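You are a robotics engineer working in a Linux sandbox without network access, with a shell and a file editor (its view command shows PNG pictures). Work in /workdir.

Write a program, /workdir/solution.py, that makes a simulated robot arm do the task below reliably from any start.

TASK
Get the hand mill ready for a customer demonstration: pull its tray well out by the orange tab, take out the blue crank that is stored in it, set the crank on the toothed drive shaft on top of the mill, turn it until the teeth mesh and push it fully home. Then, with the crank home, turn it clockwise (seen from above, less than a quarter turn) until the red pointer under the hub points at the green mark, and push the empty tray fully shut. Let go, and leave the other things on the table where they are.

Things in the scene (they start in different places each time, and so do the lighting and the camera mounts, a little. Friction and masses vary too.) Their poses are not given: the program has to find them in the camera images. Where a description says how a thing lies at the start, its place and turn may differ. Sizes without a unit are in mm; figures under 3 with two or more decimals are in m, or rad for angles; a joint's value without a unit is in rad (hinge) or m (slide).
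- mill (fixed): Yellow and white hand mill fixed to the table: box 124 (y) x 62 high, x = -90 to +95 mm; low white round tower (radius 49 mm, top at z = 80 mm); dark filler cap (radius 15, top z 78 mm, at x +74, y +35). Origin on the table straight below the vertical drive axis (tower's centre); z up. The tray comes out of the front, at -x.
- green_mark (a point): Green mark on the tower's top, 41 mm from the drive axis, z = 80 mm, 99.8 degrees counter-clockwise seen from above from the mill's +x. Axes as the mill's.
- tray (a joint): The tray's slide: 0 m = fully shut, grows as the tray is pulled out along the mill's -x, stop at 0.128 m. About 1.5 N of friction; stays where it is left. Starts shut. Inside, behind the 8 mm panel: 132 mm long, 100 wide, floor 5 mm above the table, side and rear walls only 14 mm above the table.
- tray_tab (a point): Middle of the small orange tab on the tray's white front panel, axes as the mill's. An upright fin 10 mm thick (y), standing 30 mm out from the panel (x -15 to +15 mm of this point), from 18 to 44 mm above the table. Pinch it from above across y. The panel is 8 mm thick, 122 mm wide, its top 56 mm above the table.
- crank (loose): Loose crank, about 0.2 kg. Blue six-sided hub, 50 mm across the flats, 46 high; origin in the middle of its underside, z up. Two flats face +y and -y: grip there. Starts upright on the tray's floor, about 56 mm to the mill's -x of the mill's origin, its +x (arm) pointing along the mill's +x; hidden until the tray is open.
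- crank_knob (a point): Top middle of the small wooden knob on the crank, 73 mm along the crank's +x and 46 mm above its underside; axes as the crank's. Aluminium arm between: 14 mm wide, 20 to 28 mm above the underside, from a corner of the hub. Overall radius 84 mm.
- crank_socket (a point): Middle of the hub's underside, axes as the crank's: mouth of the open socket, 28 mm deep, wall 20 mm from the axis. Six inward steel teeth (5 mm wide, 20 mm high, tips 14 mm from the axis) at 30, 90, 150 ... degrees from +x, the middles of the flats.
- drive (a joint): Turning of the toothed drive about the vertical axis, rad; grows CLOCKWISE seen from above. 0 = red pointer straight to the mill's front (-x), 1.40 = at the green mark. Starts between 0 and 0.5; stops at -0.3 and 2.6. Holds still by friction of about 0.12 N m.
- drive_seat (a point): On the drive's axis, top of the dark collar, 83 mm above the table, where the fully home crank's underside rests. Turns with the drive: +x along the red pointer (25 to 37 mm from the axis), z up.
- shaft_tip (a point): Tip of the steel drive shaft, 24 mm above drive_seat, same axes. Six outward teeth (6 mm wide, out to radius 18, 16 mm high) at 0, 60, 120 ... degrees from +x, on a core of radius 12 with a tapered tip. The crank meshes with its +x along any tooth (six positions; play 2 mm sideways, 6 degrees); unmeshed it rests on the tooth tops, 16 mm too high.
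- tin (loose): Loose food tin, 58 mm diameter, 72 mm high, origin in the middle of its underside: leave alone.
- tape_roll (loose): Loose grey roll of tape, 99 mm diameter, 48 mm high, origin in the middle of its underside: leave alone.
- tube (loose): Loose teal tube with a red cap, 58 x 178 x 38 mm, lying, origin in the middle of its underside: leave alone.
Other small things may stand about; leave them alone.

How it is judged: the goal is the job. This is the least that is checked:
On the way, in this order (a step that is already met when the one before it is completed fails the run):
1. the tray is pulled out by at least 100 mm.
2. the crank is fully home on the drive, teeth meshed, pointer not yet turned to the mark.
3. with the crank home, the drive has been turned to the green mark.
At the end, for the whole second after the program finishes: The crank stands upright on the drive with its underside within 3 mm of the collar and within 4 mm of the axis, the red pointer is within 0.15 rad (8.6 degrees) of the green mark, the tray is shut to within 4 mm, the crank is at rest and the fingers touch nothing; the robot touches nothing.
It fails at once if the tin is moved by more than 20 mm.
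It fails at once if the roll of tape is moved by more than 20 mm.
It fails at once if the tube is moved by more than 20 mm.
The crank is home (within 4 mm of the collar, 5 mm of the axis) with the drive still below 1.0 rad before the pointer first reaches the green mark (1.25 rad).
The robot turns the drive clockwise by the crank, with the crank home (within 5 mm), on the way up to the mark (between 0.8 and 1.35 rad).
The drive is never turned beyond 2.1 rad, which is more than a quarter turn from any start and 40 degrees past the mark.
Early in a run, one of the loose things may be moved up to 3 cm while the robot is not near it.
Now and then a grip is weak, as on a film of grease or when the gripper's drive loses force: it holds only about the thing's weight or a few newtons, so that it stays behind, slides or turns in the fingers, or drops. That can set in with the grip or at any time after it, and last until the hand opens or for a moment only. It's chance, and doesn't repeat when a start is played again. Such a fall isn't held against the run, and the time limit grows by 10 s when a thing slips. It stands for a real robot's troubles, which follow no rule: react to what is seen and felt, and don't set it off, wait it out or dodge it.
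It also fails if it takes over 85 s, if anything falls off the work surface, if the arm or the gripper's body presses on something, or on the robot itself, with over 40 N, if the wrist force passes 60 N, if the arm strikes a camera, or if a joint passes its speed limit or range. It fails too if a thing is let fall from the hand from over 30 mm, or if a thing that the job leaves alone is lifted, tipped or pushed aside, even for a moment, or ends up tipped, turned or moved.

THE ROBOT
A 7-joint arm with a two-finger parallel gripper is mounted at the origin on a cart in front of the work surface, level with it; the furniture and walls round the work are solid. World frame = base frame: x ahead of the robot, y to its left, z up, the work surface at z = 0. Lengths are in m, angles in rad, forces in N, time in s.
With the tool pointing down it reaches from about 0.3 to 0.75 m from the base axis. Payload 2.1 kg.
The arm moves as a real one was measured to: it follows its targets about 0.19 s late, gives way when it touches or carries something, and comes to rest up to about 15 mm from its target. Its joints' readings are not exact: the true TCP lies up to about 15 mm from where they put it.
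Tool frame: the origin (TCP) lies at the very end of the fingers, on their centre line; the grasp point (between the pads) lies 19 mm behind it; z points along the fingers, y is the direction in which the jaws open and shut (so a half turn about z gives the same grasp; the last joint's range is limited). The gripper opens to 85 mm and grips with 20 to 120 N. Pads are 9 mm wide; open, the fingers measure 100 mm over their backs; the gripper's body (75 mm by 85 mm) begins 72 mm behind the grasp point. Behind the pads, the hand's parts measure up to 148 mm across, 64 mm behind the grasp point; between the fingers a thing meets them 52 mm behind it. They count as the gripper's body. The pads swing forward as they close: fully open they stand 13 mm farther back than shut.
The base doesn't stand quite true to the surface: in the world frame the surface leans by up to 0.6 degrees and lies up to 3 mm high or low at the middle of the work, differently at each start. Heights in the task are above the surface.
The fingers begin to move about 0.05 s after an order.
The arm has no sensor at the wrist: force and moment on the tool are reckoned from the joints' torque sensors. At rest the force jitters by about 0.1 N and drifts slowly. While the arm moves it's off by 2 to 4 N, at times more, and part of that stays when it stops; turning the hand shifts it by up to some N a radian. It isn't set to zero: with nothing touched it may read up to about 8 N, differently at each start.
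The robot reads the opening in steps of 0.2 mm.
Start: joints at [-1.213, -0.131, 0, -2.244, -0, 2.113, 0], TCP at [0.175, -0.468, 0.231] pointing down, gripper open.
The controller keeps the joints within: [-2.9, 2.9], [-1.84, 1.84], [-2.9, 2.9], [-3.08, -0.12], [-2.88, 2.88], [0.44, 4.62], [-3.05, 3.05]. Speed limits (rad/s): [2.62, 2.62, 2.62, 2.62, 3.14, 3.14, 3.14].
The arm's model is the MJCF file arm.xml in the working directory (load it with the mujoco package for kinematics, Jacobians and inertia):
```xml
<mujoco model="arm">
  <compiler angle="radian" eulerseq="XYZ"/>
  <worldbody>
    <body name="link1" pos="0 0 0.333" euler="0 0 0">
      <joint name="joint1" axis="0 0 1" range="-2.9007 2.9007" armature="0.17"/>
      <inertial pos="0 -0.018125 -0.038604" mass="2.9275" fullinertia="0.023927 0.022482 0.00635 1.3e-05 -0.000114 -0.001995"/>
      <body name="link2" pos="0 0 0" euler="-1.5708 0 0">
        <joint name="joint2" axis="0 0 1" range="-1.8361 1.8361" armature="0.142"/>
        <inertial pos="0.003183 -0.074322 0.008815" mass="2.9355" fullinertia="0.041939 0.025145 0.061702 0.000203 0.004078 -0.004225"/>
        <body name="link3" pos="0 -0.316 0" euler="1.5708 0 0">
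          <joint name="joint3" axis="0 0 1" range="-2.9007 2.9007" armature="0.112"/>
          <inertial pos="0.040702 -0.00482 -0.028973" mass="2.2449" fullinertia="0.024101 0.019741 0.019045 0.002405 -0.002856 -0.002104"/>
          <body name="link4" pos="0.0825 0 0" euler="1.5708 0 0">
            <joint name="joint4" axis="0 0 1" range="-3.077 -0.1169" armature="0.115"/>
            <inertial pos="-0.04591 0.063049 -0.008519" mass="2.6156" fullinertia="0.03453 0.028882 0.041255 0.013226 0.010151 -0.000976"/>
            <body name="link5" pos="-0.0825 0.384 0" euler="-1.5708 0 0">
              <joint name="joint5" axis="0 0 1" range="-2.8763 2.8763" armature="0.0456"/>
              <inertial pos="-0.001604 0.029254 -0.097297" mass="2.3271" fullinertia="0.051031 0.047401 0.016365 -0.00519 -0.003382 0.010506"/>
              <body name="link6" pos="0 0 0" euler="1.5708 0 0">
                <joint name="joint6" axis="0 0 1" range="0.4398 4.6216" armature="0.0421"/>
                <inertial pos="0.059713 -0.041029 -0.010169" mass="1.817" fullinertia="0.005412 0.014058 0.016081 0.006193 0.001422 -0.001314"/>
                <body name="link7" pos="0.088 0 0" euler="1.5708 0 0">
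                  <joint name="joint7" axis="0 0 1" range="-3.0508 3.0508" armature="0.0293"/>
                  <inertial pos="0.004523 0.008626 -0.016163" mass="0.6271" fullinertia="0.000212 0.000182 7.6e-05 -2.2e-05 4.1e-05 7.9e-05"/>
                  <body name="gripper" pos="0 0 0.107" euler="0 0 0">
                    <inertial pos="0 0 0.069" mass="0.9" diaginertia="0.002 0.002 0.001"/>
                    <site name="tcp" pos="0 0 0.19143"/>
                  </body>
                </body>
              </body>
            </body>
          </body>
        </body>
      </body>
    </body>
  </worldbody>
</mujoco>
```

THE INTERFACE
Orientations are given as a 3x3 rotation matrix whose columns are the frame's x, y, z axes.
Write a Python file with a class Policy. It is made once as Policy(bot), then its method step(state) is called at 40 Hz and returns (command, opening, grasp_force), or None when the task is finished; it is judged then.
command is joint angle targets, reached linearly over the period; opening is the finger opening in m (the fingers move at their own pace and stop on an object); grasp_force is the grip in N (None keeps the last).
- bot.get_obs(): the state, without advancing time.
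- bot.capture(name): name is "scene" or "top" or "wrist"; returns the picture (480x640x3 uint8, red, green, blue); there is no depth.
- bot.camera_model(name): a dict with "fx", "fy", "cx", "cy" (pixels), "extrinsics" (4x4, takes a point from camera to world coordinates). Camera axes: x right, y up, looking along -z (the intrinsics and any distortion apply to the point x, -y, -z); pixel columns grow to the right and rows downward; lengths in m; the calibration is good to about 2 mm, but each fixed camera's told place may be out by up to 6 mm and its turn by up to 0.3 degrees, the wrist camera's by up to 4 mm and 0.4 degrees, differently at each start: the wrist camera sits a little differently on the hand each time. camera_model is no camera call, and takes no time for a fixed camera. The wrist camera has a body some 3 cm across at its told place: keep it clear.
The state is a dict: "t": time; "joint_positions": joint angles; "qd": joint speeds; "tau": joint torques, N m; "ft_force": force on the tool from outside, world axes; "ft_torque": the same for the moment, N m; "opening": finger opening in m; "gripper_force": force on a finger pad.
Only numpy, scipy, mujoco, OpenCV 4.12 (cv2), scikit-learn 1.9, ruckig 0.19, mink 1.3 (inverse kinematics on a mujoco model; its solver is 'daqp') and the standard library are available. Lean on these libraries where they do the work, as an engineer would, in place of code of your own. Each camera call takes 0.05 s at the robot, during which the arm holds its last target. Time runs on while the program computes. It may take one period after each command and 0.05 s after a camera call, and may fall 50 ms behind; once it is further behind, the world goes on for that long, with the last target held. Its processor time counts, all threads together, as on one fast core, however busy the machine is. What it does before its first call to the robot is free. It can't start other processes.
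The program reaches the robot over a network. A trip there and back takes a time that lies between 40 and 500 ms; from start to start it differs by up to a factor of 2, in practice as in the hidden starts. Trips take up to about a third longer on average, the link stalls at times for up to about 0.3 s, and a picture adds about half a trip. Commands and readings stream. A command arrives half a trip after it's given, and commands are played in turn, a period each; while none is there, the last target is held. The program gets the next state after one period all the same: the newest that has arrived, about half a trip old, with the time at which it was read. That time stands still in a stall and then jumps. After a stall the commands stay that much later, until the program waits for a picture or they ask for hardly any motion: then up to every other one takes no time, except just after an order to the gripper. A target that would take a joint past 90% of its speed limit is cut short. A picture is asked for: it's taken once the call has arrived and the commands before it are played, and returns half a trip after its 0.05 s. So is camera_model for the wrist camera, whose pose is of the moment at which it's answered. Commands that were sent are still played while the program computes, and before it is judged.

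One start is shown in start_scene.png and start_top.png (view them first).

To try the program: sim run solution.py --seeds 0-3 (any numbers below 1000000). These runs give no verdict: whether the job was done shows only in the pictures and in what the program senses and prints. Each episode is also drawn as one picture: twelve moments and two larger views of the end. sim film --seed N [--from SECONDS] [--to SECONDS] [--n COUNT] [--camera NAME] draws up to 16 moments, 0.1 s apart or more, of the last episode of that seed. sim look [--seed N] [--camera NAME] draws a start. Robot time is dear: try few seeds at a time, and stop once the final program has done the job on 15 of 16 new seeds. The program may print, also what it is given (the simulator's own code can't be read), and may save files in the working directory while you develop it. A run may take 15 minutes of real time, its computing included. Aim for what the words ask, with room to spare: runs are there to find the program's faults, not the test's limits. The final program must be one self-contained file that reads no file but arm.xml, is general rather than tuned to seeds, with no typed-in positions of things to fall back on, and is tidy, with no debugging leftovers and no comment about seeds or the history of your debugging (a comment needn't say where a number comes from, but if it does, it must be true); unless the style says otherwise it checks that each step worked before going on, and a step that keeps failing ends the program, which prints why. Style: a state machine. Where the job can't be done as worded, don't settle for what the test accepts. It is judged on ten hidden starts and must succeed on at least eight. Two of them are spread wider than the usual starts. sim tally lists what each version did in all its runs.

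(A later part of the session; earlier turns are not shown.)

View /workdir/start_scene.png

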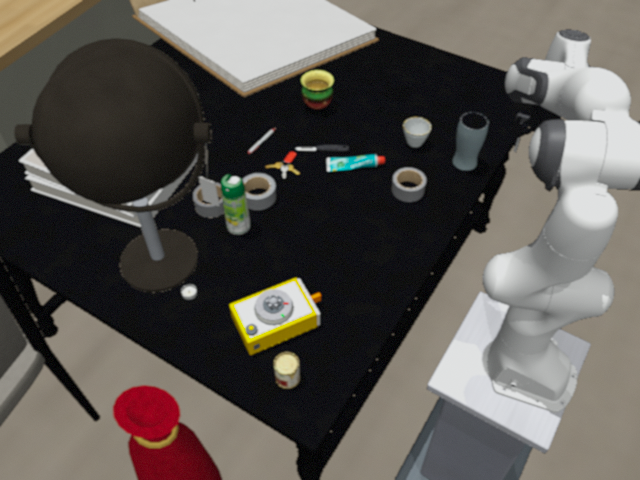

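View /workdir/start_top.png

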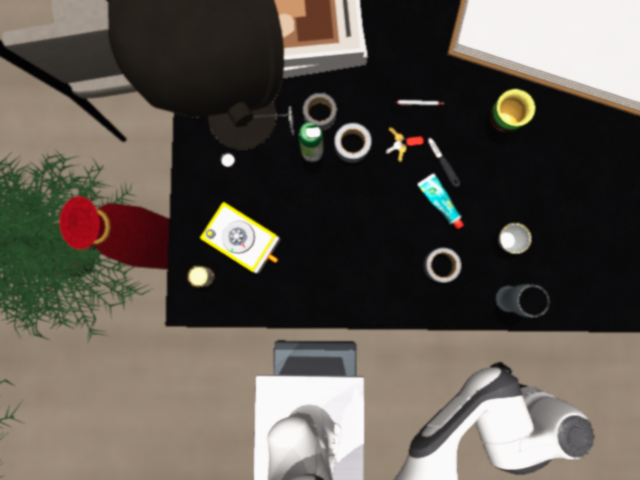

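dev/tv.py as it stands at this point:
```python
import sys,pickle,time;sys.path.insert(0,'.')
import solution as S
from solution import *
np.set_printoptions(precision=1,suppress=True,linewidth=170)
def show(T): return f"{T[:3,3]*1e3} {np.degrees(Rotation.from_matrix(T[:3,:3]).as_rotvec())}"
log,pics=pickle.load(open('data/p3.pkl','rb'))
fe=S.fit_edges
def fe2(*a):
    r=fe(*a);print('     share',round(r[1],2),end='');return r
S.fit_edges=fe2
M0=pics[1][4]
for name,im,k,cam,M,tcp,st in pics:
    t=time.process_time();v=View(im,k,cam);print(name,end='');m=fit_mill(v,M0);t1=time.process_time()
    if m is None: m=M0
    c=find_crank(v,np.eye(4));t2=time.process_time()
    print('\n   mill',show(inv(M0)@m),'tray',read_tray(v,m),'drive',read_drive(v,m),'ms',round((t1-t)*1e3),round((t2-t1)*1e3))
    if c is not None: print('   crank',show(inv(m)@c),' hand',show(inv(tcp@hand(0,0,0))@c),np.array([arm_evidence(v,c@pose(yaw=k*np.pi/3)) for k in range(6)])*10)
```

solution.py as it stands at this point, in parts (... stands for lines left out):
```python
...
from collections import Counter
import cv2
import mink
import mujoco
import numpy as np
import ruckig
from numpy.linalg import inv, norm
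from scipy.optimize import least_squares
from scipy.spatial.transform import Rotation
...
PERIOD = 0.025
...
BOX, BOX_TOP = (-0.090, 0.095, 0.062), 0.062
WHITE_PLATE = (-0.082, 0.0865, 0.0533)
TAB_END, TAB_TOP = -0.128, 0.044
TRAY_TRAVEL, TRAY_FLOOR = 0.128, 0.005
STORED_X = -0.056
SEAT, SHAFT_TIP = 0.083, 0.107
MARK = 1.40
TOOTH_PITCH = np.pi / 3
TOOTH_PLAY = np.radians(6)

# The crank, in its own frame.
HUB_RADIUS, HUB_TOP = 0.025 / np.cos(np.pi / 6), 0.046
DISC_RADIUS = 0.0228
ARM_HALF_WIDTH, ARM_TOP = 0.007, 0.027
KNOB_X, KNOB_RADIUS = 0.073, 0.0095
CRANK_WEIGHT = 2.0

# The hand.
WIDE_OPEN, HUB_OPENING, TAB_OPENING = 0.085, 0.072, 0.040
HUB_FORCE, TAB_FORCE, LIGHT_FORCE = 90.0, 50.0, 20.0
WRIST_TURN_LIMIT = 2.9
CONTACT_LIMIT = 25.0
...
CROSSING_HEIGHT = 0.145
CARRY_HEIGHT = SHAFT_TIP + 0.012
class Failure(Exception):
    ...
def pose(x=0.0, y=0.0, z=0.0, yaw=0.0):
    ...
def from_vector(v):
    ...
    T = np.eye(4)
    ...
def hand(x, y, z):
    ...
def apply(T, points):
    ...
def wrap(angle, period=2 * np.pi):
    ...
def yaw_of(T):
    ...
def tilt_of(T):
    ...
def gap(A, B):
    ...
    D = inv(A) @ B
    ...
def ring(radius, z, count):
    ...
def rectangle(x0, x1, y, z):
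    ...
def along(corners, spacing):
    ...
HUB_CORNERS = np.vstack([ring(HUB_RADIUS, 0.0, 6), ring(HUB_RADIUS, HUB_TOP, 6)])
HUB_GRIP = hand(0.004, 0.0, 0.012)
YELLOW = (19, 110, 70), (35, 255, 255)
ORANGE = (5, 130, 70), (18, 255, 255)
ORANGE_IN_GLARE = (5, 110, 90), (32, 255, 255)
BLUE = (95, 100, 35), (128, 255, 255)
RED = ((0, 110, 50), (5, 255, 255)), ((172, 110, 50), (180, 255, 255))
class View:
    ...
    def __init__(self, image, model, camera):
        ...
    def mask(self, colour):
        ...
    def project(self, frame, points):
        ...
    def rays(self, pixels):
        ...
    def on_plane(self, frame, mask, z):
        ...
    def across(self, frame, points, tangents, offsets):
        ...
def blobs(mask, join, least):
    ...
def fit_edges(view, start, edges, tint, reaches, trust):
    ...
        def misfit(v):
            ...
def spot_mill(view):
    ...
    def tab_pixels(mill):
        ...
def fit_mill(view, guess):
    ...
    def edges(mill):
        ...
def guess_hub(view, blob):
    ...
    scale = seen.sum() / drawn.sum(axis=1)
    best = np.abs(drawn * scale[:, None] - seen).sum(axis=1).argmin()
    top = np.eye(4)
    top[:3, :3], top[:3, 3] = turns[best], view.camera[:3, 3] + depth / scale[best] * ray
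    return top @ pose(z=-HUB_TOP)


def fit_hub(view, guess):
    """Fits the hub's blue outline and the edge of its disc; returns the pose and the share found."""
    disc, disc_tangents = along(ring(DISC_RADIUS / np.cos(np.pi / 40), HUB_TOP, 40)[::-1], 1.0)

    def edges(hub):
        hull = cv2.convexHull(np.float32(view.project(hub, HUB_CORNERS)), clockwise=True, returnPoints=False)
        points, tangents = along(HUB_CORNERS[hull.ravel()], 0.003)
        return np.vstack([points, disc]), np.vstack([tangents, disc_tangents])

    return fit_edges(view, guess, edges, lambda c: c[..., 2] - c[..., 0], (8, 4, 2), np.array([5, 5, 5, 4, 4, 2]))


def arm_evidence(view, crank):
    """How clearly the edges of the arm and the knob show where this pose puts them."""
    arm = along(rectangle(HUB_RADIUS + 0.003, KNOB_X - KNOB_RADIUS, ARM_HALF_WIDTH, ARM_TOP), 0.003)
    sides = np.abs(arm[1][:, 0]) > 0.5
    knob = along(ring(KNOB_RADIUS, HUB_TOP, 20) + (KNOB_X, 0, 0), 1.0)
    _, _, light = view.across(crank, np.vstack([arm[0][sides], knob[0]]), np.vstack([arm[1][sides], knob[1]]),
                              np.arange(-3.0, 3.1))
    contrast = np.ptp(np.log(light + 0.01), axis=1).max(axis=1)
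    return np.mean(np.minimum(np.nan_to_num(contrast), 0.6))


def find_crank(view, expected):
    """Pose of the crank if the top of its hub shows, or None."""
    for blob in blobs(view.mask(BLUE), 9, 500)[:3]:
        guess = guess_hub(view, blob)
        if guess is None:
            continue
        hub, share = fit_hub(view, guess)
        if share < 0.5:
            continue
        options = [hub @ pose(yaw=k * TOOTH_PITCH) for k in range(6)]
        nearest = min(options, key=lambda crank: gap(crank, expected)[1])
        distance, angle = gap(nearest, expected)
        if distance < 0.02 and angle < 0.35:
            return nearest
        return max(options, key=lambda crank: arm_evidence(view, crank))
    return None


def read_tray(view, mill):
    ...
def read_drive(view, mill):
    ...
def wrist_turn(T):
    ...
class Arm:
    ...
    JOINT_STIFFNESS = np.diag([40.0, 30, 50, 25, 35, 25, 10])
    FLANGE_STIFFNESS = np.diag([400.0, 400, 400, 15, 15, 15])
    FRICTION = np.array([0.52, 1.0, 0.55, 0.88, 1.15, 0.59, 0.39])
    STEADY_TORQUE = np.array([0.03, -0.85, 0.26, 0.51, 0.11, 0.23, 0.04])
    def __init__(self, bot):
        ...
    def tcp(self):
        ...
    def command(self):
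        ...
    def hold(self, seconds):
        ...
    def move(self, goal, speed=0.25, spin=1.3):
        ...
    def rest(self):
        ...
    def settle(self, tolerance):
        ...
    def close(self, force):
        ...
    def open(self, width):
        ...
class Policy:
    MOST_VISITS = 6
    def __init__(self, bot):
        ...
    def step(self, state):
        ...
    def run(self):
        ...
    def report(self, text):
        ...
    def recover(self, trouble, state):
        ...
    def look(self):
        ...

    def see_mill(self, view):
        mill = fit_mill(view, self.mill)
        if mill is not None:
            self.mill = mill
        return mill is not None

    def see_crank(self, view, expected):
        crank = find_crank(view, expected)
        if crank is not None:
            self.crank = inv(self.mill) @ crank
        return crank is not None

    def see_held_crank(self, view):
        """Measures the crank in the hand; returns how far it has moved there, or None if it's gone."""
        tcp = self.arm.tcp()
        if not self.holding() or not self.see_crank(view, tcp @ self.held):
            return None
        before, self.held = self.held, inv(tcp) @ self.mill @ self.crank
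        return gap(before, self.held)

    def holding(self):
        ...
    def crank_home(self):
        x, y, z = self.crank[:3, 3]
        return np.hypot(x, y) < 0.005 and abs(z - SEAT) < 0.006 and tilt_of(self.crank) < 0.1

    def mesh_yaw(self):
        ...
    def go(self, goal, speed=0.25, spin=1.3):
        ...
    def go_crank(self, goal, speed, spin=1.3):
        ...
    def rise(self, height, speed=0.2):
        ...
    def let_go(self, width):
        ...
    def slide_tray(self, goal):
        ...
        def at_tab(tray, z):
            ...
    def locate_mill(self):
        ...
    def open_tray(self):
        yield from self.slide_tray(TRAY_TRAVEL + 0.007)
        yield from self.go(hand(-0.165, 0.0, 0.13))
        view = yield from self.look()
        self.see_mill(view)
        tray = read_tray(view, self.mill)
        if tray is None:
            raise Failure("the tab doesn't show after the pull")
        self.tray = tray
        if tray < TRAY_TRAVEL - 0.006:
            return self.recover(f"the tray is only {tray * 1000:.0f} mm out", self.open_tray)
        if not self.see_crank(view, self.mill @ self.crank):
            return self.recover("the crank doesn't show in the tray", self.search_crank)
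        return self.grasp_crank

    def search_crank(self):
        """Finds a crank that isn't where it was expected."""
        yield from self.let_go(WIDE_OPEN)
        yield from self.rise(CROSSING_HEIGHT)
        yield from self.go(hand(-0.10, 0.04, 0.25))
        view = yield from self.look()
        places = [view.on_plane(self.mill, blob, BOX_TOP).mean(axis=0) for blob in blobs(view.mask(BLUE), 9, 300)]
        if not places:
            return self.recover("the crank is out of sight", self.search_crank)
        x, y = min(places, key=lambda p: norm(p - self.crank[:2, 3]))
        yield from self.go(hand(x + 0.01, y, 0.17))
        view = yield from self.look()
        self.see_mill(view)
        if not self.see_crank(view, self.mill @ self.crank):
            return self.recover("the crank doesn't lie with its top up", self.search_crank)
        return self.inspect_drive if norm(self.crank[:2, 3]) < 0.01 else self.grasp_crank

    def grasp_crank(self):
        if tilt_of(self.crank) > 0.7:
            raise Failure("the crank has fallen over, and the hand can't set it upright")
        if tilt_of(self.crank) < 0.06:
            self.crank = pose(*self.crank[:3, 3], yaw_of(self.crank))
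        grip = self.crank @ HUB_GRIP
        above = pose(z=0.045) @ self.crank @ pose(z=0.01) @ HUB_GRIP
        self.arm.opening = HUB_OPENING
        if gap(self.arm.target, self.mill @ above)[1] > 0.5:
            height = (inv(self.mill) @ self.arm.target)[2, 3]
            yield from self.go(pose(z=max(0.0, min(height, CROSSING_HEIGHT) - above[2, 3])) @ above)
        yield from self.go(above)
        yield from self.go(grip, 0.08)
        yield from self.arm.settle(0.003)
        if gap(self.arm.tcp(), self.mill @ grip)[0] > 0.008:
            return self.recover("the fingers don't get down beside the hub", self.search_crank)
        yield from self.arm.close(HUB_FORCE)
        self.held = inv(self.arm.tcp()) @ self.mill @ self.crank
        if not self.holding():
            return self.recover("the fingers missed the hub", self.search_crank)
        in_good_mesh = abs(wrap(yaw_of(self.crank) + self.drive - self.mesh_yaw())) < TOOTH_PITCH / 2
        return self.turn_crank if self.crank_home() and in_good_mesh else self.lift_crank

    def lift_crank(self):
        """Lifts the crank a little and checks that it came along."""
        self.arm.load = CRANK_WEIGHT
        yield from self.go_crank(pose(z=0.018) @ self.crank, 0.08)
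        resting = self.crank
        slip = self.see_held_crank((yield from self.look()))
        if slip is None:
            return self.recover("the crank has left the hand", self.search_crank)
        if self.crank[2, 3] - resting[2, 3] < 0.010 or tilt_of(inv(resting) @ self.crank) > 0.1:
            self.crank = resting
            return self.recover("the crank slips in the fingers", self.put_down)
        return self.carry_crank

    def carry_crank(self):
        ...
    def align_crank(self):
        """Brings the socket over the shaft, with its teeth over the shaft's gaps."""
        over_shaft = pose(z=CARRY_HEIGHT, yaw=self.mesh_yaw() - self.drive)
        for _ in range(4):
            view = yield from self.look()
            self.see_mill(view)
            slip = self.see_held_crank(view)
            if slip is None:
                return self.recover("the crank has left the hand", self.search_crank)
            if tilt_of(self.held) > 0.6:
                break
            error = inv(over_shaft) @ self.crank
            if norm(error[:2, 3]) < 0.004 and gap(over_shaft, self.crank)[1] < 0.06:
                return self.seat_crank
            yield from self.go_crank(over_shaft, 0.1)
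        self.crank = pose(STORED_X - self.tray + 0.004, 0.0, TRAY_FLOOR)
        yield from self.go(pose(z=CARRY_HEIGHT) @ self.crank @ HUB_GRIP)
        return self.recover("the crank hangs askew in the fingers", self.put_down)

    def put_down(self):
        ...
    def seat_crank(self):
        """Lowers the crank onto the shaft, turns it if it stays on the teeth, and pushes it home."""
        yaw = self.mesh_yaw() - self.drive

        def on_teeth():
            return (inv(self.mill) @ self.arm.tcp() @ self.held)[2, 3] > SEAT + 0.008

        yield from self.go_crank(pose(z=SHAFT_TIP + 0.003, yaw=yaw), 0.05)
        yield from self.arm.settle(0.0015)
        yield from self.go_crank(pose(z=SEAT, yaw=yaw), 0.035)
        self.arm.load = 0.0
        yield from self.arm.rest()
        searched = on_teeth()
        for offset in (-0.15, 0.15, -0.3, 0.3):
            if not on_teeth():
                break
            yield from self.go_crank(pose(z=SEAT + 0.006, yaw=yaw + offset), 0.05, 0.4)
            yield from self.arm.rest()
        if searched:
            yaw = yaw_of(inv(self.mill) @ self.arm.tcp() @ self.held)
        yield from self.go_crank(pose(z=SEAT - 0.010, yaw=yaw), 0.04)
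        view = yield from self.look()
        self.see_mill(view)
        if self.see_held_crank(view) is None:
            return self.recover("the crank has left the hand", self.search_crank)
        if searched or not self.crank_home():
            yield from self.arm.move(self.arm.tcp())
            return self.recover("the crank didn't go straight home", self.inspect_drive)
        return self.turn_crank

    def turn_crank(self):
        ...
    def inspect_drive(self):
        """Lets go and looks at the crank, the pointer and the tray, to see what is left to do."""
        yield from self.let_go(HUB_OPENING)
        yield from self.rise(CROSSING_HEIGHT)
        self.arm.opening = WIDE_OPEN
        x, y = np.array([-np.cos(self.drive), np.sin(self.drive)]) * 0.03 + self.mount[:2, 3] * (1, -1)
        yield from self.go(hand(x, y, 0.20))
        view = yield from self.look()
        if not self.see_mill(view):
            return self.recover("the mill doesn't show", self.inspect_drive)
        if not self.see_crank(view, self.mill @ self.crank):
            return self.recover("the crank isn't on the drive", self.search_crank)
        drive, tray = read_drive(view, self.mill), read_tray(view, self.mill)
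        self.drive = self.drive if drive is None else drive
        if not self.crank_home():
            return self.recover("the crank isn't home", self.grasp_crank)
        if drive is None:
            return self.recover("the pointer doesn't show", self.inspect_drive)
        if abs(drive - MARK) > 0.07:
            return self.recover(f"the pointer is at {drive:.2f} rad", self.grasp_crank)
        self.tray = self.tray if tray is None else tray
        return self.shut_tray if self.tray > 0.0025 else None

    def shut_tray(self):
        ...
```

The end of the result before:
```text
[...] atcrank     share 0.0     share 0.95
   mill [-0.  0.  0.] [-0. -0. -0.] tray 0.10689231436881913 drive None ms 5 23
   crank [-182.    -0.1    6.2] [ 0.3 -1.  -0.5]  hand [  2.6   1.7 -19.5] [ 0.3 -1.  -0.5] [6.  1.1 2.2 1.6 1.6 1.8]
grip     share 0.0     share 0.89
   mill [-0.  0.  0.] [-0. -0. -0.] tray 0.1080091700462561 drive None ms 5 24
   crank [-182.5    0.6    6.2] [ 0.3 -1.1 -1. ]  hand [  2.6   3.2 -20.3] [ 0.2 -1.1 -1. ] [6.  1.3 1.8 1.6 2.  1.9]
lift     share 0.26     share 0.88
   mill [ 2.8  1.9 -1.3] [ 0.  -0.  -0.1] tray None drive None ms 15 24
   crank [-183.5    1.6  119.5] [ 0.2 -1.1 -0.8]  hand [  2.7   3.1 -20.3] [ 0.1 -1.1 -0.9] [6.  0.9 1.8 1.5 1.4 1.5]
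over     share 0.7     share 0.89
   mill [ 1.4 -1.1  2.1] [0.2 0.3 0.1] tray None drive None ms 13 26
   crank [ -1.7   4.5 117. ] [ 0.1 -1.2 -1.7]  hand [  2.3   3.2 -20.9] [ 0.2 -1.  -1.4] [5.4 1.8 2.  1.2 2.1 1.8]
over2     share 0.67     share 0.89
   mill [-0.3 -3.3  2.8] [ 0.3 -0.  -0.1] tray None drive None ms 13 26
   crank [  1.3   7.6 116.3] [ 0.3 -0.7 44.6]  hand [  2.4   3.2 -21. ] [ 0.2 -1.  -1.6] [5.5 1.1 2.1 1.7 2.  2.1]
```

```bash
cd /workdir; cat > dev/tv2.py <<'E'
import sys,pickle,time;sys.path.insert(0,'.')
import solution as S
from solution import *
np.set_printoptions(precision=2,suppress=True,linewidth=170)
def show(T): return f"{T[:3,3]*1e3} {np.degrees(Rotation.from_matrix(T[:3,:3]).as_rotvec())}"
log,pics=pickle.load(open('data/p3.pkl','rb'))
ls=S.least_squares;last={}
def ls2(*a,**k):
    r=ls(*a,**k);last['c']=np.mean(np.minimum(abs(r.fun),.7));return r
S.least_squares=ls2
import inspect
src=inspect.getsource(S.fit_hub)
for dz in (-.001,-.0005,0,.0005,.001):
  exec(src.replace('40), HUB_TOP','40), HUB_TOP+%f'%dz),S.__dict__)
  for R in (.0225,.0228,.023,.0232):
    S.DISC_RADIUS=R;o=[]
    for i in (6,7,8,9,10,11,12):
        name,im,k,cam,M,tcp,st=pics[i];c=find_crank(View(im,k,cam),np.eye(4));c=inv(M)@c;o.append([last['c'],c[2,3]*1e3,np.degrees(Rotation.from_matrix(c[:3,:3]).as_rotvec()[1])])
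    o=np.array(o);print(dz,R,round(o[:,0].mean(),3),o[:4,1],o[:,2])
E
python dev/tv2.py
cat > dev/wrap.py <<'E'

# ---- development logging
import pickle as _pk, os as _os
np.set_printoptions(precision=1,suppress=True,linewidth=170)
def _show(T): return f"{T[:3,3]*1e3} {np.degrees(Rotation.from_matrix(T[:3,:3]).as_rotvec())}"
_P=Policy
class _Bot:
    def __init__(s,b): s.b=b; s.last=None
    def get_obs(s): return s.b.get_obs()
    def camera_model(s,n): return s.b.camera_model(n)
    def capture(s,n): s.last=s.b.capture(n); return s.last
class Policy(_P):
    def __init__(s,bot):
        s.log=[];s.pics=[];s.lines=[];super().__init__(_Bot(bot));s.name='';s.id=None
    def report(s,t):
        if not t.startswith(' '): s.name=t
        super().report(t);s.lines.append((s.arm.state['t'],t))
    def look(s):
        v=yield from super().look();st=s.arm.state
        if s.id is None: s.id='%.0f_%.0f'%tuple(s.mill[:2,3]*1e3);print('id',s.id,'trip',s.log[0][0]['t'])
        s.pics.append((s.name,s.bot.last,s.wrist_model,v.camera,s.mill,s.arm.tcp(),st,s.crank));return v
    def see_mill(s,v):
        a=s.mill;r=super().see_mill(v)
        if not r or gap(a,s.mill)[0]>.005: print('        mill',r,_show(inv(a)@s.mill))
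        return r
    def see_crank(s,v,e):
        r=super().see_crank(v,e);st=s.arm.state
        print('        crank',r,_show(s.crank),'hand',_show(hand(0,0,0)@inv(s.arm.tcp())@s.mill@s.crank),'F',st['ft_force'],'g %.0f %.1f'%(st['gripper_force'],st['opening']*1e3));return r
    def step(s,st):
        c=super().step(st)
        if c is None: _pk.dump((s.log,s.pics),open(f'data/r_{s.id}.pkl','wb'))
        else:
            c=s.hook(c);s.log.append((st,c,s.arm.plan.q.copy(),s.arm.target.copy(),s.mill,s.name))
        return c
    def hook(s,c): return c
E
cat solution.py dev/wrap.py > dev/run.py; sim run dev/run.py --seeds 120
```

```text
-0.001 0.0225 0.287 [8.6  7.46 6.79 6.83] [-0.48 -0.78 -0.88 -0.91 -1.01 -0.93 -0.67]
-0.001 0.0228 0.289 [7.68 6.53 6.43 6.35] [-0.91 -1.32 -1.39 -1.41 -1.53 -1.35 -1.2 ]
-0.001 0.023 0.328 [6.98 5.92 6.14 5.92] [-1.21 -1.58 -1.66 -1.73 -1.87 -1.69 -1.53]
-0.001 0.0232 0.362 [6.16 5.36 5.77 5.54] [-1.47 -1.93 -1.98 -2.06 -2.16 -2.01 -1.86]
-0.0005 0.0225 0.254 [8.6  7.31 6.73 6.75] [-0.27 -0.65 -0.68 -0.75 -0.86 -0.71 -0.53]
-0.0005 0.0228 0.268 [7.53 6.35 6.37 6.34] [-0.77 -1.21 -1.14 -1.23 -1.32 -1.16 -1.02]
-0.0005 0.023 0.312 [6.85 5.85 5.99 5.86] [-1.04 -1.45 -1.49 -1.54 -1.63 -1.5  -1.34]
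-0.0005 0.0232 0.369 [6.25 5.33 5.69 5.47] [-1.35 -1.72 -1.78 -1.86 -2.02 -1.84 -1.7 ]
0 0.0225 0.228 [8.67 7.21 6.67 6.78] [-0.07 -0.49 -0.56 -0.53 -0.72 -0.52 -0.33]
0 0.0228 0.263 [7.55 6.27 6.23 6.2 ] [-0.49 -1.04 -0.95 -1.06 -1.17 -0.99 -0.84]
0 0.023 0.324 [6.71 5.75 5.92 5.73] [-0.84 -1.29 -1.28 -1.34 -1.5  -1.33 -1.21]
0 0.0232 0.386 [6.34 5.43 5.69 5.25] [-1.09 -1.53 -1.59 -1.7  -1.84 -1.66 -1.47]
0.0005 0.0225 0.206 [8.52 7.14 6.61 6.69] [ 0.11 -0.4  -0.33 -0.37 -0.54 -0.41 -0.17]
0.0005 0.0228 0.287 [7.56 6.26 6.18 6.05] [-0.32 -0.88 -0.78 -0.85 -1.06 -0.86 -0.71]
0.0005 0.023 0.348 [6.93 5.89 6.01 5.58] [-0.71 -1.12 -1.07 -1.16 -1.29 -1.14 -1.  ]
0.0005 0.0232 0.4 [6.49 5.59 5.83 5.22] [-0.92 -1.39 -1.32 -1.48 -1.67 -1.53 -1.3 ]
0.001 0.0225 0.234 [8.53 7.01 6.5  6.48] [ 0.3  -0.23 -0.13 -0.19 -0.39 -0.23 -0.04]
0.001 0.0228 0.322 [7.67 6.33 6.26 5.78] [-0.14 -0.76 -0.57 -0.67 -0.92 -0.68 -0.59]
0.001 0.023 0.365 [7.   6.01 6.08 5.49] [-0.54 -1.03 -0.87 -0.98 -1.14 -1.   -0.83]
0.001 0.0232 0.408 [6.57 5.7  5.92 5.21] [-0.76 -1.24 -1.08 -1.27 -1.48 -1.36 -1.1 ]
seed 120: stopped at 85.00 s: out of time (85.0 s)
  peaks (forces smoothed over 0.04 s; joint_speed as a share of its limit): {'wrist_N': 9.8, 'joint_speed': 0.39}
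  printed:
      0.1 s  locate_mill
    id 700_50 trip 0.0917
      3.5 s  open_tray
            crank True [-186.3   -0.1    9.5] [-0.7 -0.8 -1.5] hand [ -21.6    3.7 -124.4] [-0.7 -0.8 -1.6] F [-0.3 -0.6 -0.8] g 0 85.0
     14.2 s  grasp_crank
     17.5 s  lift_crank
            crank True [-184.4    2.    28.4] [-0.6 -0.7 -1.1] hand [ -2.5   2.1 -13.4] [-0.4 -0.7  0.3] F [-0.4  1.2 -1.5] g 93 47.2
     19.1 s  carry_crank
     21.7 s  align_crank
            crank True [  3.8   2.3 116.5] [-0.2  0.3 31.2] hand [ -2.6   2.1 -13.8] [-0.4 -0.7 -0. ] F [-1.6 -0.4 -1.9] g 93 47.2
            crank True [ -0.6   0.1 121. ] [-0.2  0.2 31.6] hand [ -2.5   2.  -13.6] [-0.4 -0.6  0.1] F [-1.7  0.2 -2. ] g 93 47.2
     23.8 s  seat_crank
            crank True [-0.7 -0.5 85. ] [-0.5  0.  31.8] hand [ -2.5   2.1 -13.5] [-0.4 -0.7  0.3] F [-2.5  0.1  5.9] g 94 47.2
     28.7 s  turn_crank
     31.8 s  inspect_drive
            crank True [-3.4 -1.3 87.8] [ -4.6   3.7 -24.2] hand [  76.5  -42.5 -115.4] [ -5.3   3.7 -24.2] F [-0.8  1.6 -0.2] g 0 85.0
     35.5 s    the crank isn't home
     35.5 s  grasp_crank
     39.0 s  lift_crank
            crank True [  1.8  -0.9 108.2] [ -2.   -0.8 -21.6] hand [  1.2   4.6 -11.6] [ 3.7 -4.   2.4] F [-0.   0.5 -2.8] g 93 47.8
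     40.6 s  carry_crank
     41.9 s  align_crank
            mill True [ 2.7 -3.3  3.4] [-2.  -0.4  0. ]
            crank True [ -2.1   0.5 117.1] [  1.9   0.8 -17.3] hand [  1.2   4.6 -11.5] [ 3.6 -3.9  2.2] F [ 0.3  0.2 -1.9] g 93 47.8
     42.6 s  seat_crank
            crank True [-0.6 -0.2 84.9] [  0.7  -0.2 -16.9] hand [  1.1   4.7 -11.8] [ 3.7 -4.   2.4] F [-1.3  0.2  7.1] g 94 47.8
     47.5 s  turn_crank
     49.5 s  inspect_drive
            crank True [ 0.8 -0.8 86.4] [ -1.9  -1.3 -23.6] hand [  78.8  -42.3 -116.4] [  0.   -0.7 -23.6] F [-0.  -0.4 -0.3] g 0 85.0
     53.2 s  shut_tray
     62.5 s  inspect_drive
            crank True [-3.9 -2.3 87.4] [ -5.4   4.2 -23.8] hand [  73.8  -43.6 -112.5] [ -5.6   4.1 -24. ] F [0.1 0.6 0.2] g 0 85.0
     65.6 s    the crank isn't home
     65.6 s  grasp_crank
     69.1 s  lift_crank
            crank True [  1.7  -1.3 107.5] [ -1.8  -0.5 -21.8] hand [  2.1   5.3 -12.9] [ 4.7 -4.1  1.9] F [-0.1  0.8 -1.7] g 93 47.8
     70.8 s    the crank slips in the fingers
     70.8 s  put_down
            crank True [ 2.1 -0.8 88.1] [ -1.1  -1.1 -22. ] hand [  5.    9.3 -58.9] [ 5.2 -4.4  1.7] F [-1.  -0.2 -0.3] g 0 72.0
     74.2 s  grasp_crank
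     77.5 s  turn_crank
     79.3 s  inspect_drive
            crank True [-3.7 -2.  87.6] [ -4.9   3.9 -24.3] hand [  76.3  -43.  -112.5] [ -5.3   3.7 -24.1] F [0.1 0.4 0.5] g 0 85.0
     82.4 s    the crank isn't home
     82.4 s  grasp_crank
seed 120 drawn, picture: /workdir/pics/film_6_120.png
1 run
```

View /workdir/pics/film_6_120.png

```bash
cd /workdir; sim film --seed 120 --from 22 --to 36 --n 16 --camera wrist
```

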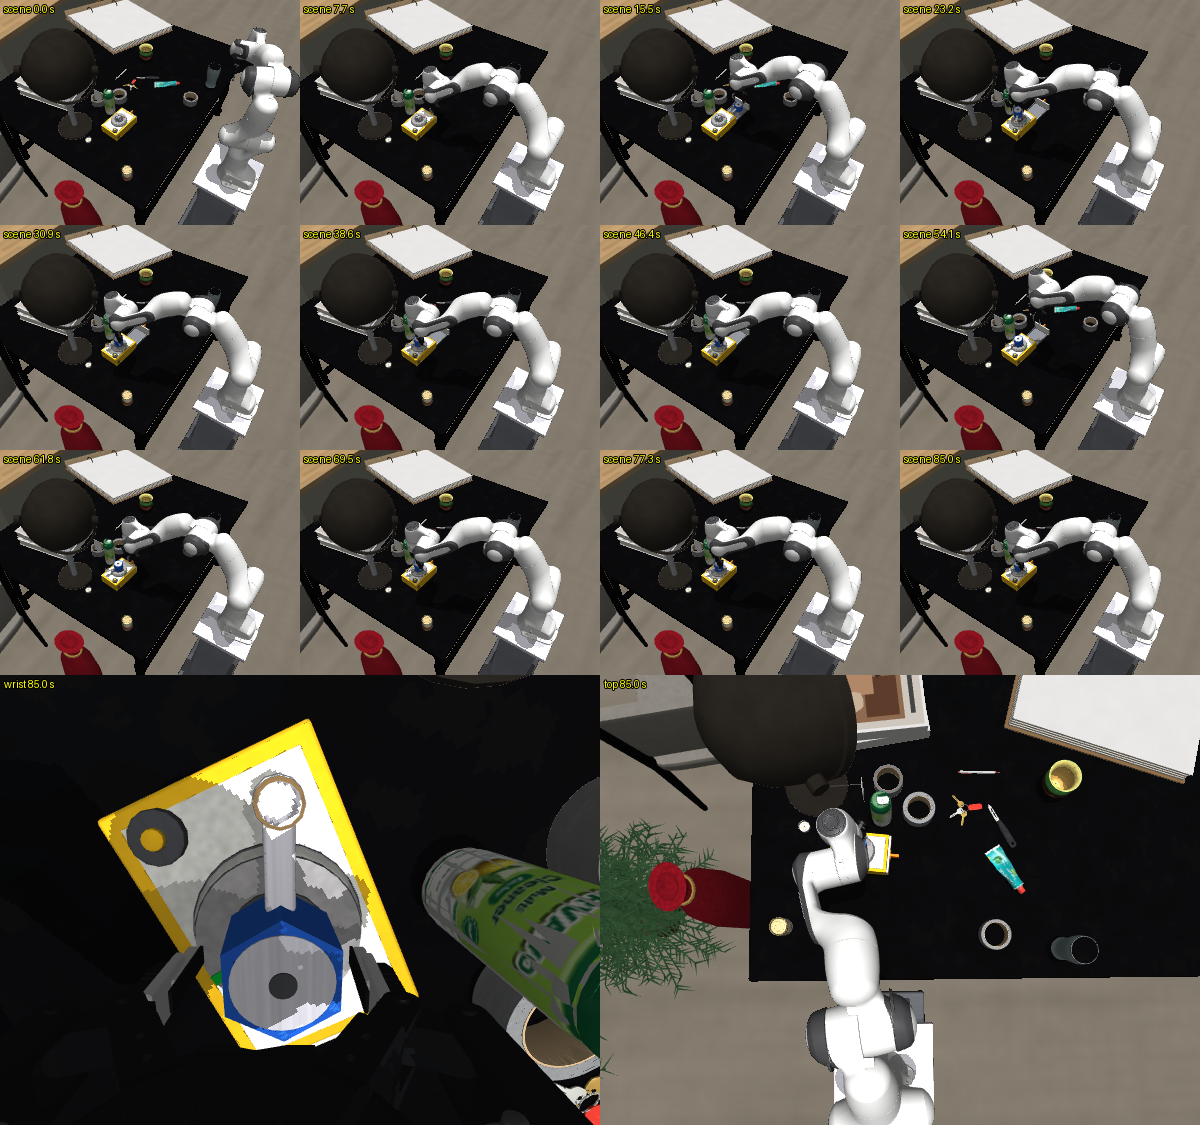

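```text
picture: /workdir/pics/part_0_120.png
```

```bash
cd /workdir; python - <<'E'
s=open('solution.py').read()
def rep(a,b):
    global s
    assert s.count(a)==1,a
    s=s.replace(a,b)
rep("DISC_RADIUS = 0.0228","DISC_RADIUS, DISC_TOP = 0.0225, 0.0465")
rep("ring(DISC_RADIUS / np.cos(np.pi / 40), HUB_TOP, 40)","ring(DISC_RADIUS / np.cos(np.pi / 40), DISC_TOP, 40)")
rep("def fit_hub(view, guess):","def fit_hub(view, guess, tilt_trust):")
rep("(8, 4, 2), np.array([5, 5, 5, 4, 4, 2]))","(8, 4, 2),\n                     np.array([5, 5, 5, tilt_trust, tilt_trust, 2]))")
rep('''def find_crank(view, expected):
    """Pose of the crank if the top of its hub shows, or None."""''','''def find_crank(view, expected, level=None):
    """Pose of the crank if the top of its hub shows, or None.

    A small tilt is hard to see from straight above, so a crank at rest is taken to stand level
    with the frame `level` if that explains the picture about as well.
    """''')
rep('''        hub, share = fit_hub(view, guess)
        if share < 0.5:
            continue
''','''        hub, share = fit_hub(view, guess, 4)
        if share < 0.5:
            continue
        if level is not None and tilt_of(inv(level) @ hub) < 0.25:
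            top = inv(level) @ hub @ pose(z=HUB_TOP)
            upright, upright_share = fit_hub(view, level @ pose(*top[:3, 3], yaw_of(top)) @ pose(z=-HUB_TOP), 2000)
            if upright_share > share - 0.1:
                hub = upright
''')
rep('''    def see_crank(self, view, expected):
        crank = find_crank(view, expected)
        if crank is not None:
            self.crank = inv(self.mill) @ crank
        return crank is not None
''','''    def see_crank(self, view):
        crank = find_crank(view, self.mill @ self.crank, self.mill)
        if crank is not None:
            self.crank = inv(self.mill) @ crank
        return crank is not None
''')
rep('''        """Measures the crank in the hand; returns how far it has moved there, or None if it's gone."""
        tcp = self.arm.tcp()
        if not self.holding() or not self.see_crank(view, tcp @ self.held):
            return None
        before, self.held = self.held, inv(tcp) @ self.mill @ self.crank
        return gap(before, self.held)
''','''        tcp = self.arm.tcp()
        crank = find_crank(view, tcp @ self.held) if self.holding() else None
        if crank is not None:
            self.crank, self.held = inv(self.mill) @ crank, inv(tcp) @ crank
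        return crank is not None
''')
s=s.replace("self.see_crank(view, self.mill @ self.crank)","self.see_crank(view)")
rep('''        slip = self.see_held_crank((yield from self.look()))
        if slip is None:''','''        if not self.see_held_crank((yield from self.look())):''')
rep('''            slip = self.see_held_crank(view)
            if slip is None:''','''            if not self.see_held_crank(view):''')
rep("if self.see_held_crank(view) is None:","if not self.see_held_crank(view):")
rep('''        if tilt_of(self.crank) < 0.06:
            self.crank = pose(*self.crank[:3, 3], yaw_of(self.crank))
''','')
rep("np.array([-np.cos(self.drive), np.sin(self.drive)]) * 0.03 +","np.array([-0.03 * np.cos(self.drive), 0.055 * np.sin(self.drive)]) +")
rep("abs(z - SEAT) < 0.006","abs(z - SEAT) < 0.008")
open('solution.py','w').write(s)
s=open('dev/wrap.py').read()
a=s.index("    def see_crank");b=s.index("    def step")
s=s[:a]+'''    def _pr(s,r,v):
        st=s.arm.state
        print('        crank',r,_show(s.crank),'hand',_show(hand(0,0,0)@inv(s.arm.tcp())@s.mill@s.crank),'F',st['ft_force'],'g %.0f %.1f'%(st['gripper_force'],st['opening']*1e3),*(('drive',read_drive(v,s.mill),'tray',read_tray(v,s.mill)) if s.name=='inspect_drive' else ()));return r
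    def see_crank(s,v): return s._pr(super().see_crank(v),v)
    def see_held_crank(s,v): return s._pr(super().see_held_crank(v),v)
'''+s[b:]
s=s.replace("c=super().step(st)\n","c=super().step(st) if st['t']<s.TMAX else None\n").replace("class Policy(_P):\n","class Policy(_P):\n    TMAX=83\n")
open('dev/wrap.py','w').write(s)
E
cat solution.py dev/wrap.py > dev/run.py; sim run dev/run.py --seeds 0-3
```

```text
seed 0: ran (51.67 s, 0.2 s of it while the program computed)
  peaks (forces smoothed over 0.04 s; joint_speed as a share of its limit): {'wrist_N': 13.01, 'joint_speed': 0.5}
  printed:
      0.1 s  locate_mill
    id 576_193 trip 0.1
            mill True [ 0.4  0.6 10.2] [ 0.1 -0.2  0. ]
      3.6 s  open_tray
            crank True [-185.3    4.6    8.9] [-0.  -0.   1.6] hand [ -19.5    4.6 -123.1] [-0.2  0.   1.6] F [ 3.1 -0.2 -2.2] g 0 85.0
     14.4 s  grasp_crank
     17.8 s  lift_crank
            crank True [-182.5    5.5   28.3] [-0.1 -0.3  1.6] hand [ -1.   -1.  -13.8] [-0.1 -0.2  0.1] F [ 3.9 -0.8 -5.3] g 93 47.1
     19.4 s  carry_crank
     22.6 s  align_crank
            mill True [ 1.9 -4.7  2.7] [-0.1 -0.3  0.2]
            crank True [ -0.3   4.4 117.7] [  0.1  -0.  103.9] hand [ -1.   -1.  -14.1] [-0.1 -0.2  0.1] F [-2.1  0.9 -4.1] g 93 47.1
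            crank True [  1.4  -0.2 121.2] [  0.    0.2 104.2] hand [ -0.9  -1.  -14.1] [-0.1 -0.2  0.2] F [-1.7  0.7 -4.6] g 93 47.1
     24.7 s  seat_crank
            crank True [-1.2  0.1 86. ] [ -0.5  -0.2 104.3] hand [ -1.   -1.  -14.1] [-0.1 -0.1  0.3] F [-4.5  1.4  7.6] g 95 47.1
     30.9 s  turn_crank
     34.4 s  inspect_drive
            crank True [-0.3  0.7 86.4] [-0.   0.  35.4] hand [  76.8  -64.5 -115.4] [-0.4 -0.1 35. ] F [ 4.7 -1.2 -2.1] g 0 85.0 drive 1.3378602591844428 tray 0.1299131863882697
     37.5 s  shut_tray
     47.0 s  inspect_drive
            crank True [-0.3  0.8 86.6] [-0.   0.  35.4] hand [  78.2  -63.5 -116. ] [ 0.1 -0.2 35.2] F [ 4.4 -0.8 -3.7] g 0 85.0 drive 1.3403340964258885 tray -6.211993146432171e-06
     50.2 s  done: pointer at 1.34 rad, tray -0.0 mm out
seed 1: ran (47.89 s, 0.23 s of it while the program computed)
  peaks (forces smoothed over 0.04 s; joint_speed as a share of its limit): {'wrist_N': 10.25, 'joint_speed': 0.36}
  printed:
      0.1 s  locate_mill
    id 533_81 trip 0.0667
      3.1 s  open_tray
            crank True [-187.    -1.6   10. ] [-0.   0.  -0.6] hand [ -22.     1.  -122.3] [-0.1  0.  -0.8] F [ 0.  -1.8  0. ] g 0 85.0
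     13.4 s  grasp_crank
     16.6 s  lift_crank
            crank True [-186.     0.4   28.3] [-0.3  0.  -0.6] hand [ -4.    3.  -14.5] [ 0. -0. -0.] F [-0.9 -1.3 -3.2] g 93 47.1
     18.2 s  carry_crank
     20.8 s  align_crank
            mill True [-3.  -5.1  4.2] [-0.   0.1  0.2]
            crank True [  4.9   3.6 115.7] [ 0.   0.  44.7] hand [ -4.1   3.  -14.6] [ 0.2 -0.   0.6] F [ 1.2 -1.7 -2.3] g 93 47.1
            crank True [  0.5  -0.7 120.7] [-0.1  0.4 44.6] hand [ -4.1   3.  -14.3] [0.3 0.1 0.7] F [ 0.8 -1.1 -2.5] g 93 47.1
     22.7 s  seat_crank
            crank True [-0.4 -1.  84.9] [-0.6 -0.1 43.4] hand [ -4.2   3.1 -14.9] [ 0.2 -0.  -0.1] F [-0.4 -0.2  7.8] g 94 47.1
     27.4 s  turn_crank
     30.7 s  inspect_drive
            crank True [-0.7  1.  87.4] [ -1.2   0.1 -24.9] hand [  78.2  -61.3 -116.4] [ -0.8   0.4 -25. ] F [ 0.2 -1.9 -0.8] g 0 85.0 drive 1.3397474616587153 tray 0.129143964337474
     34.3 s  shut_tray
     43.4 s  inspect_drive
            crank True [-0.7  0.9 87.3] [ -1.4  -0.1 -24.7] hand [  77.9  -64.9 -114.4] [ -1.5  -0.1 -24.9] F [-1.3 -2.3 -0.3] g 0 85.0 drive 1.3375284883422396 tray 0.0005351458523789598
     46.4 s  done: pointer at 1.34 rad, tray 0.5 mm out
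seed 2: ran (83.28 s, 0.47 s of it while the program computed)
  peaks (forces smoothed over 0.04 s; joint_speed as a share of its limit): {'wrist_N': 14.55, 'joint_speed': 0.5}
  printed:
      0.1 s  locate_mill
    id 538_181 trip 0.075
      3.4 s  open_tray
            crank True [-186.2    2.3    8.5] [-0. -0. -3.] hand [ -20.3    2.4 -123.1] [-0.2  0.  -3. ] F [-0.7 -1.7 -2.2] g 0 85.0
     13.9 s  grasp_crank
     18.4 s  lift_crank
            crank True [-184.6   -0.8   27. ] [-0.4 -0.4 -3.5] hand [ -2.9  -0.4 -14.3] [-0.1 -0.2 -0.4] F [-0.7  0.1 -4.8] g 81 47.4
     20.0 s  carry_crank
     23.3 s  align_crank
            mill True [ 3.9 -3.7  1.9] [ 0.2 -1.   0.2]
            crank True [ -1.1   4.  118. ] [  0.5   0.7 111.7] hand [ -2.7  -0.5 -14.2] [-0.2 -0.2 -0.4] F [-1.4  0.1 -3.1] g 81 47.4
            crank True [  0.3  -0.5 120.2] [ -0.4   0.  112. ] hand [ -2.8  -0.5 -14.3] [-0.2 -0.2 -0.6] F [-1.  -0.3 -3.2] g 81 47.4
     25.3 s  seat_crank
            crank True [-0.7  0.1 86.6] [ -0.3   0.4 112.1] hand [ -2.3  -0.3 -14.3] [ 0.1 -0.3 -0.3] F [-4.  -0.8  8.3] g 81 47.4
     30.1 s  turn_crank
     33.6 s  inspect_drive
            mill True [-5.9  0.3 -1. ] [-0.6  0.4 -0.3]
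            crank True [ 0.2  0.6 85.6] [-0.   0.  35.5] hand [  73.8  -65.3 -116.5] [-0.8  0.4 35. ] F [-1.7 -0.7 -2.2] g 0 85.0 drive 1.3279846225887928 tray 0.12994793210826072
     36.6 s    the pointer is at 1.33 rad
     36.6 s  grasp_crank
     40.8 s  turn_crank
     42.6 s  inspect_drive
            crank True [-0.5  0.9 86.5] [-0.   0.  34.8] hand [  78.3  -66.2 -115.3] [-0.2  0.3 34.5] F [-0.2 -0.9 -2.4] g 0 85.0 drive 1.3231151237660232 tray 0.12861930140521505
     45.7 s    the pointer is at 1.32 rad
     45.7 s  grasp_crank
     49.9 s  turn_crank
     51.7 s  inspect_drive
            crank True [-1.   0.7 85.6] [-0.   0.  35.2] hand [  79.7  -66.5 -113.7] [-0.3 -0.2 35.2] F [-0.5 -1.4 -1.9] g 0 85.0 drive 1.3089559653055574 tray 0.1283826241372119
     54.7 s    the pointer is at 1.31 rad
     54.7 s  grasp_crank
     59.0 s  turn_crank
     60.7 s  inspect_drive
            crank True [-0.6  0.7 86.6] [-0.  0. 35.] hand [  78.2  -66.6 -115.6] [-0.4 -0.1 34.9] F [ 0.9 -1.6 -1.8] g 0 85.0 drive 1.319845288062285 tray 0.1284595886324545
     63.7 s    the pointer is at 1.32 rad
     63.7 s  grasp_crank
     68.0 s  turn_crank
     69.8 s  inspect_drive
            crank True [-0.3  0.4 87.9] [ 0.   0.  34.7] hand [  78.7  -66.6 -114.2] [-0.7 -0.  34.7] F [ 0.4  1.  -0.4] g 0 85.0 drive 1.3273630541302088 tray 0.12884126286316083
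     72.8 s    the pointer is at 1.33 rad
     72.8 s  grasp_crank
     77.0 s  turn_crank
     78.8 s  inspect_drive
            crank True [-0.7  0.2 87.3] [ 0.   0.  34.6] hand [  79.   -66.6 -113.2] [-0.2 -0.1 34.5] F [ 0.3 -1.1 -2.8] g 0 85.0 drive 1.3207789607241045 tray 0.12919473867773562
     81.8 s    the pointer is at 1.32 rad
     81.8 s  giving up: grasp_crank keeps failing (last trouble: the pointer is at 1.32 rad)
seed 3: ran (46.48 s, 0.22 s of it while the program computed)
  peaks (forces smoothed over 0.04 s; joint_speed as a share of its limit): {'wrist_N': 9.48, 'joint_speed': 0.39}
  printed:
      0.1 s  locate_mill
    id 657_85 trip 0.075
            mill True [0.3 0.3 6.5] [-0.1  0.2 -0.1]
      3.3 s  open_tray
            crank True [-187.9   -1.6   10.2] [-0.  -0.  -2.6] hand [ -22.5    1.1 -123.9] [ 0.  -0.1 -2.9] F [ 0.9  0.2 -0.8] g 0 85.0
     13.8 s  grasp_crank
     17.1 s  lift_crank
            crank True [-185.8   -0.8   27.3] [ 0.   0.1 -2.5] hand [ -1.7   0.3 -13.5] [0.2 0.  0.1] F [ 2.2 -1.2 -2.1] g 69 47.6
     18.7 s  carry_crank
     21.3 s  align_crank
            mill True [-2.2 -2.7  3.9] [-0.6  0.5  0.2]
            crank True [  2.7   2.7 113.8] [ 0.4 -0.7 37.1] hand [ -1.8   0.3 -14.1] [ 0.1 -0.  -0.4] F [ 1.  -0.7 -1.9] g 69 47.6
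     21.9 s  seat_crank
            crank True [ 0.6 -0.9 85.5] [-0.3  0.3 38. ] hand [ -1.7   0.3 -13.6] [ 0.1 -0.  -0.1] F [-1.6  0.1  7.4] g 70 47.6
     26.6 s  turn_crank
     29.7 s  inspect_drive
            crank True [-0.2  1.1 86.6] [ -0.   -0.  -24.6] hand [  78.4  -65.2 -116.3] [ -0.4  -0.  -24.6] F [ 0.5 -0.5 -0.3] g 0 85.0 drive 1.3326629500391702 tray 0.1300574065130624
     32.7 s  shut_tray
     41.9 s  inspect_drive
            crank True [ 0.1  1.2 86.9] [ -0.   -0.  -24.7] hand [  78.7  -65.2 -113.6] [ -0.3  -0.2 -24.8] F [ 0.5  0.4 -0.2] g 0 85.0 drive 1.339919751160251 tray 0.00032564379377930663
     45.0 s  done: pointer at 1.34 rad, tray 0.3 mm out
seed 0 drawn, picture: /workdir/pics/film_10_0.png
seed 1 drawn, picture: /workdir/pics/film_10_1.png
seed 2 drawn, picture: /workdir/pics/film_10_2.png
seed 3 drawn, picture: /workdir/pics/film_10_3.png
4 run
```

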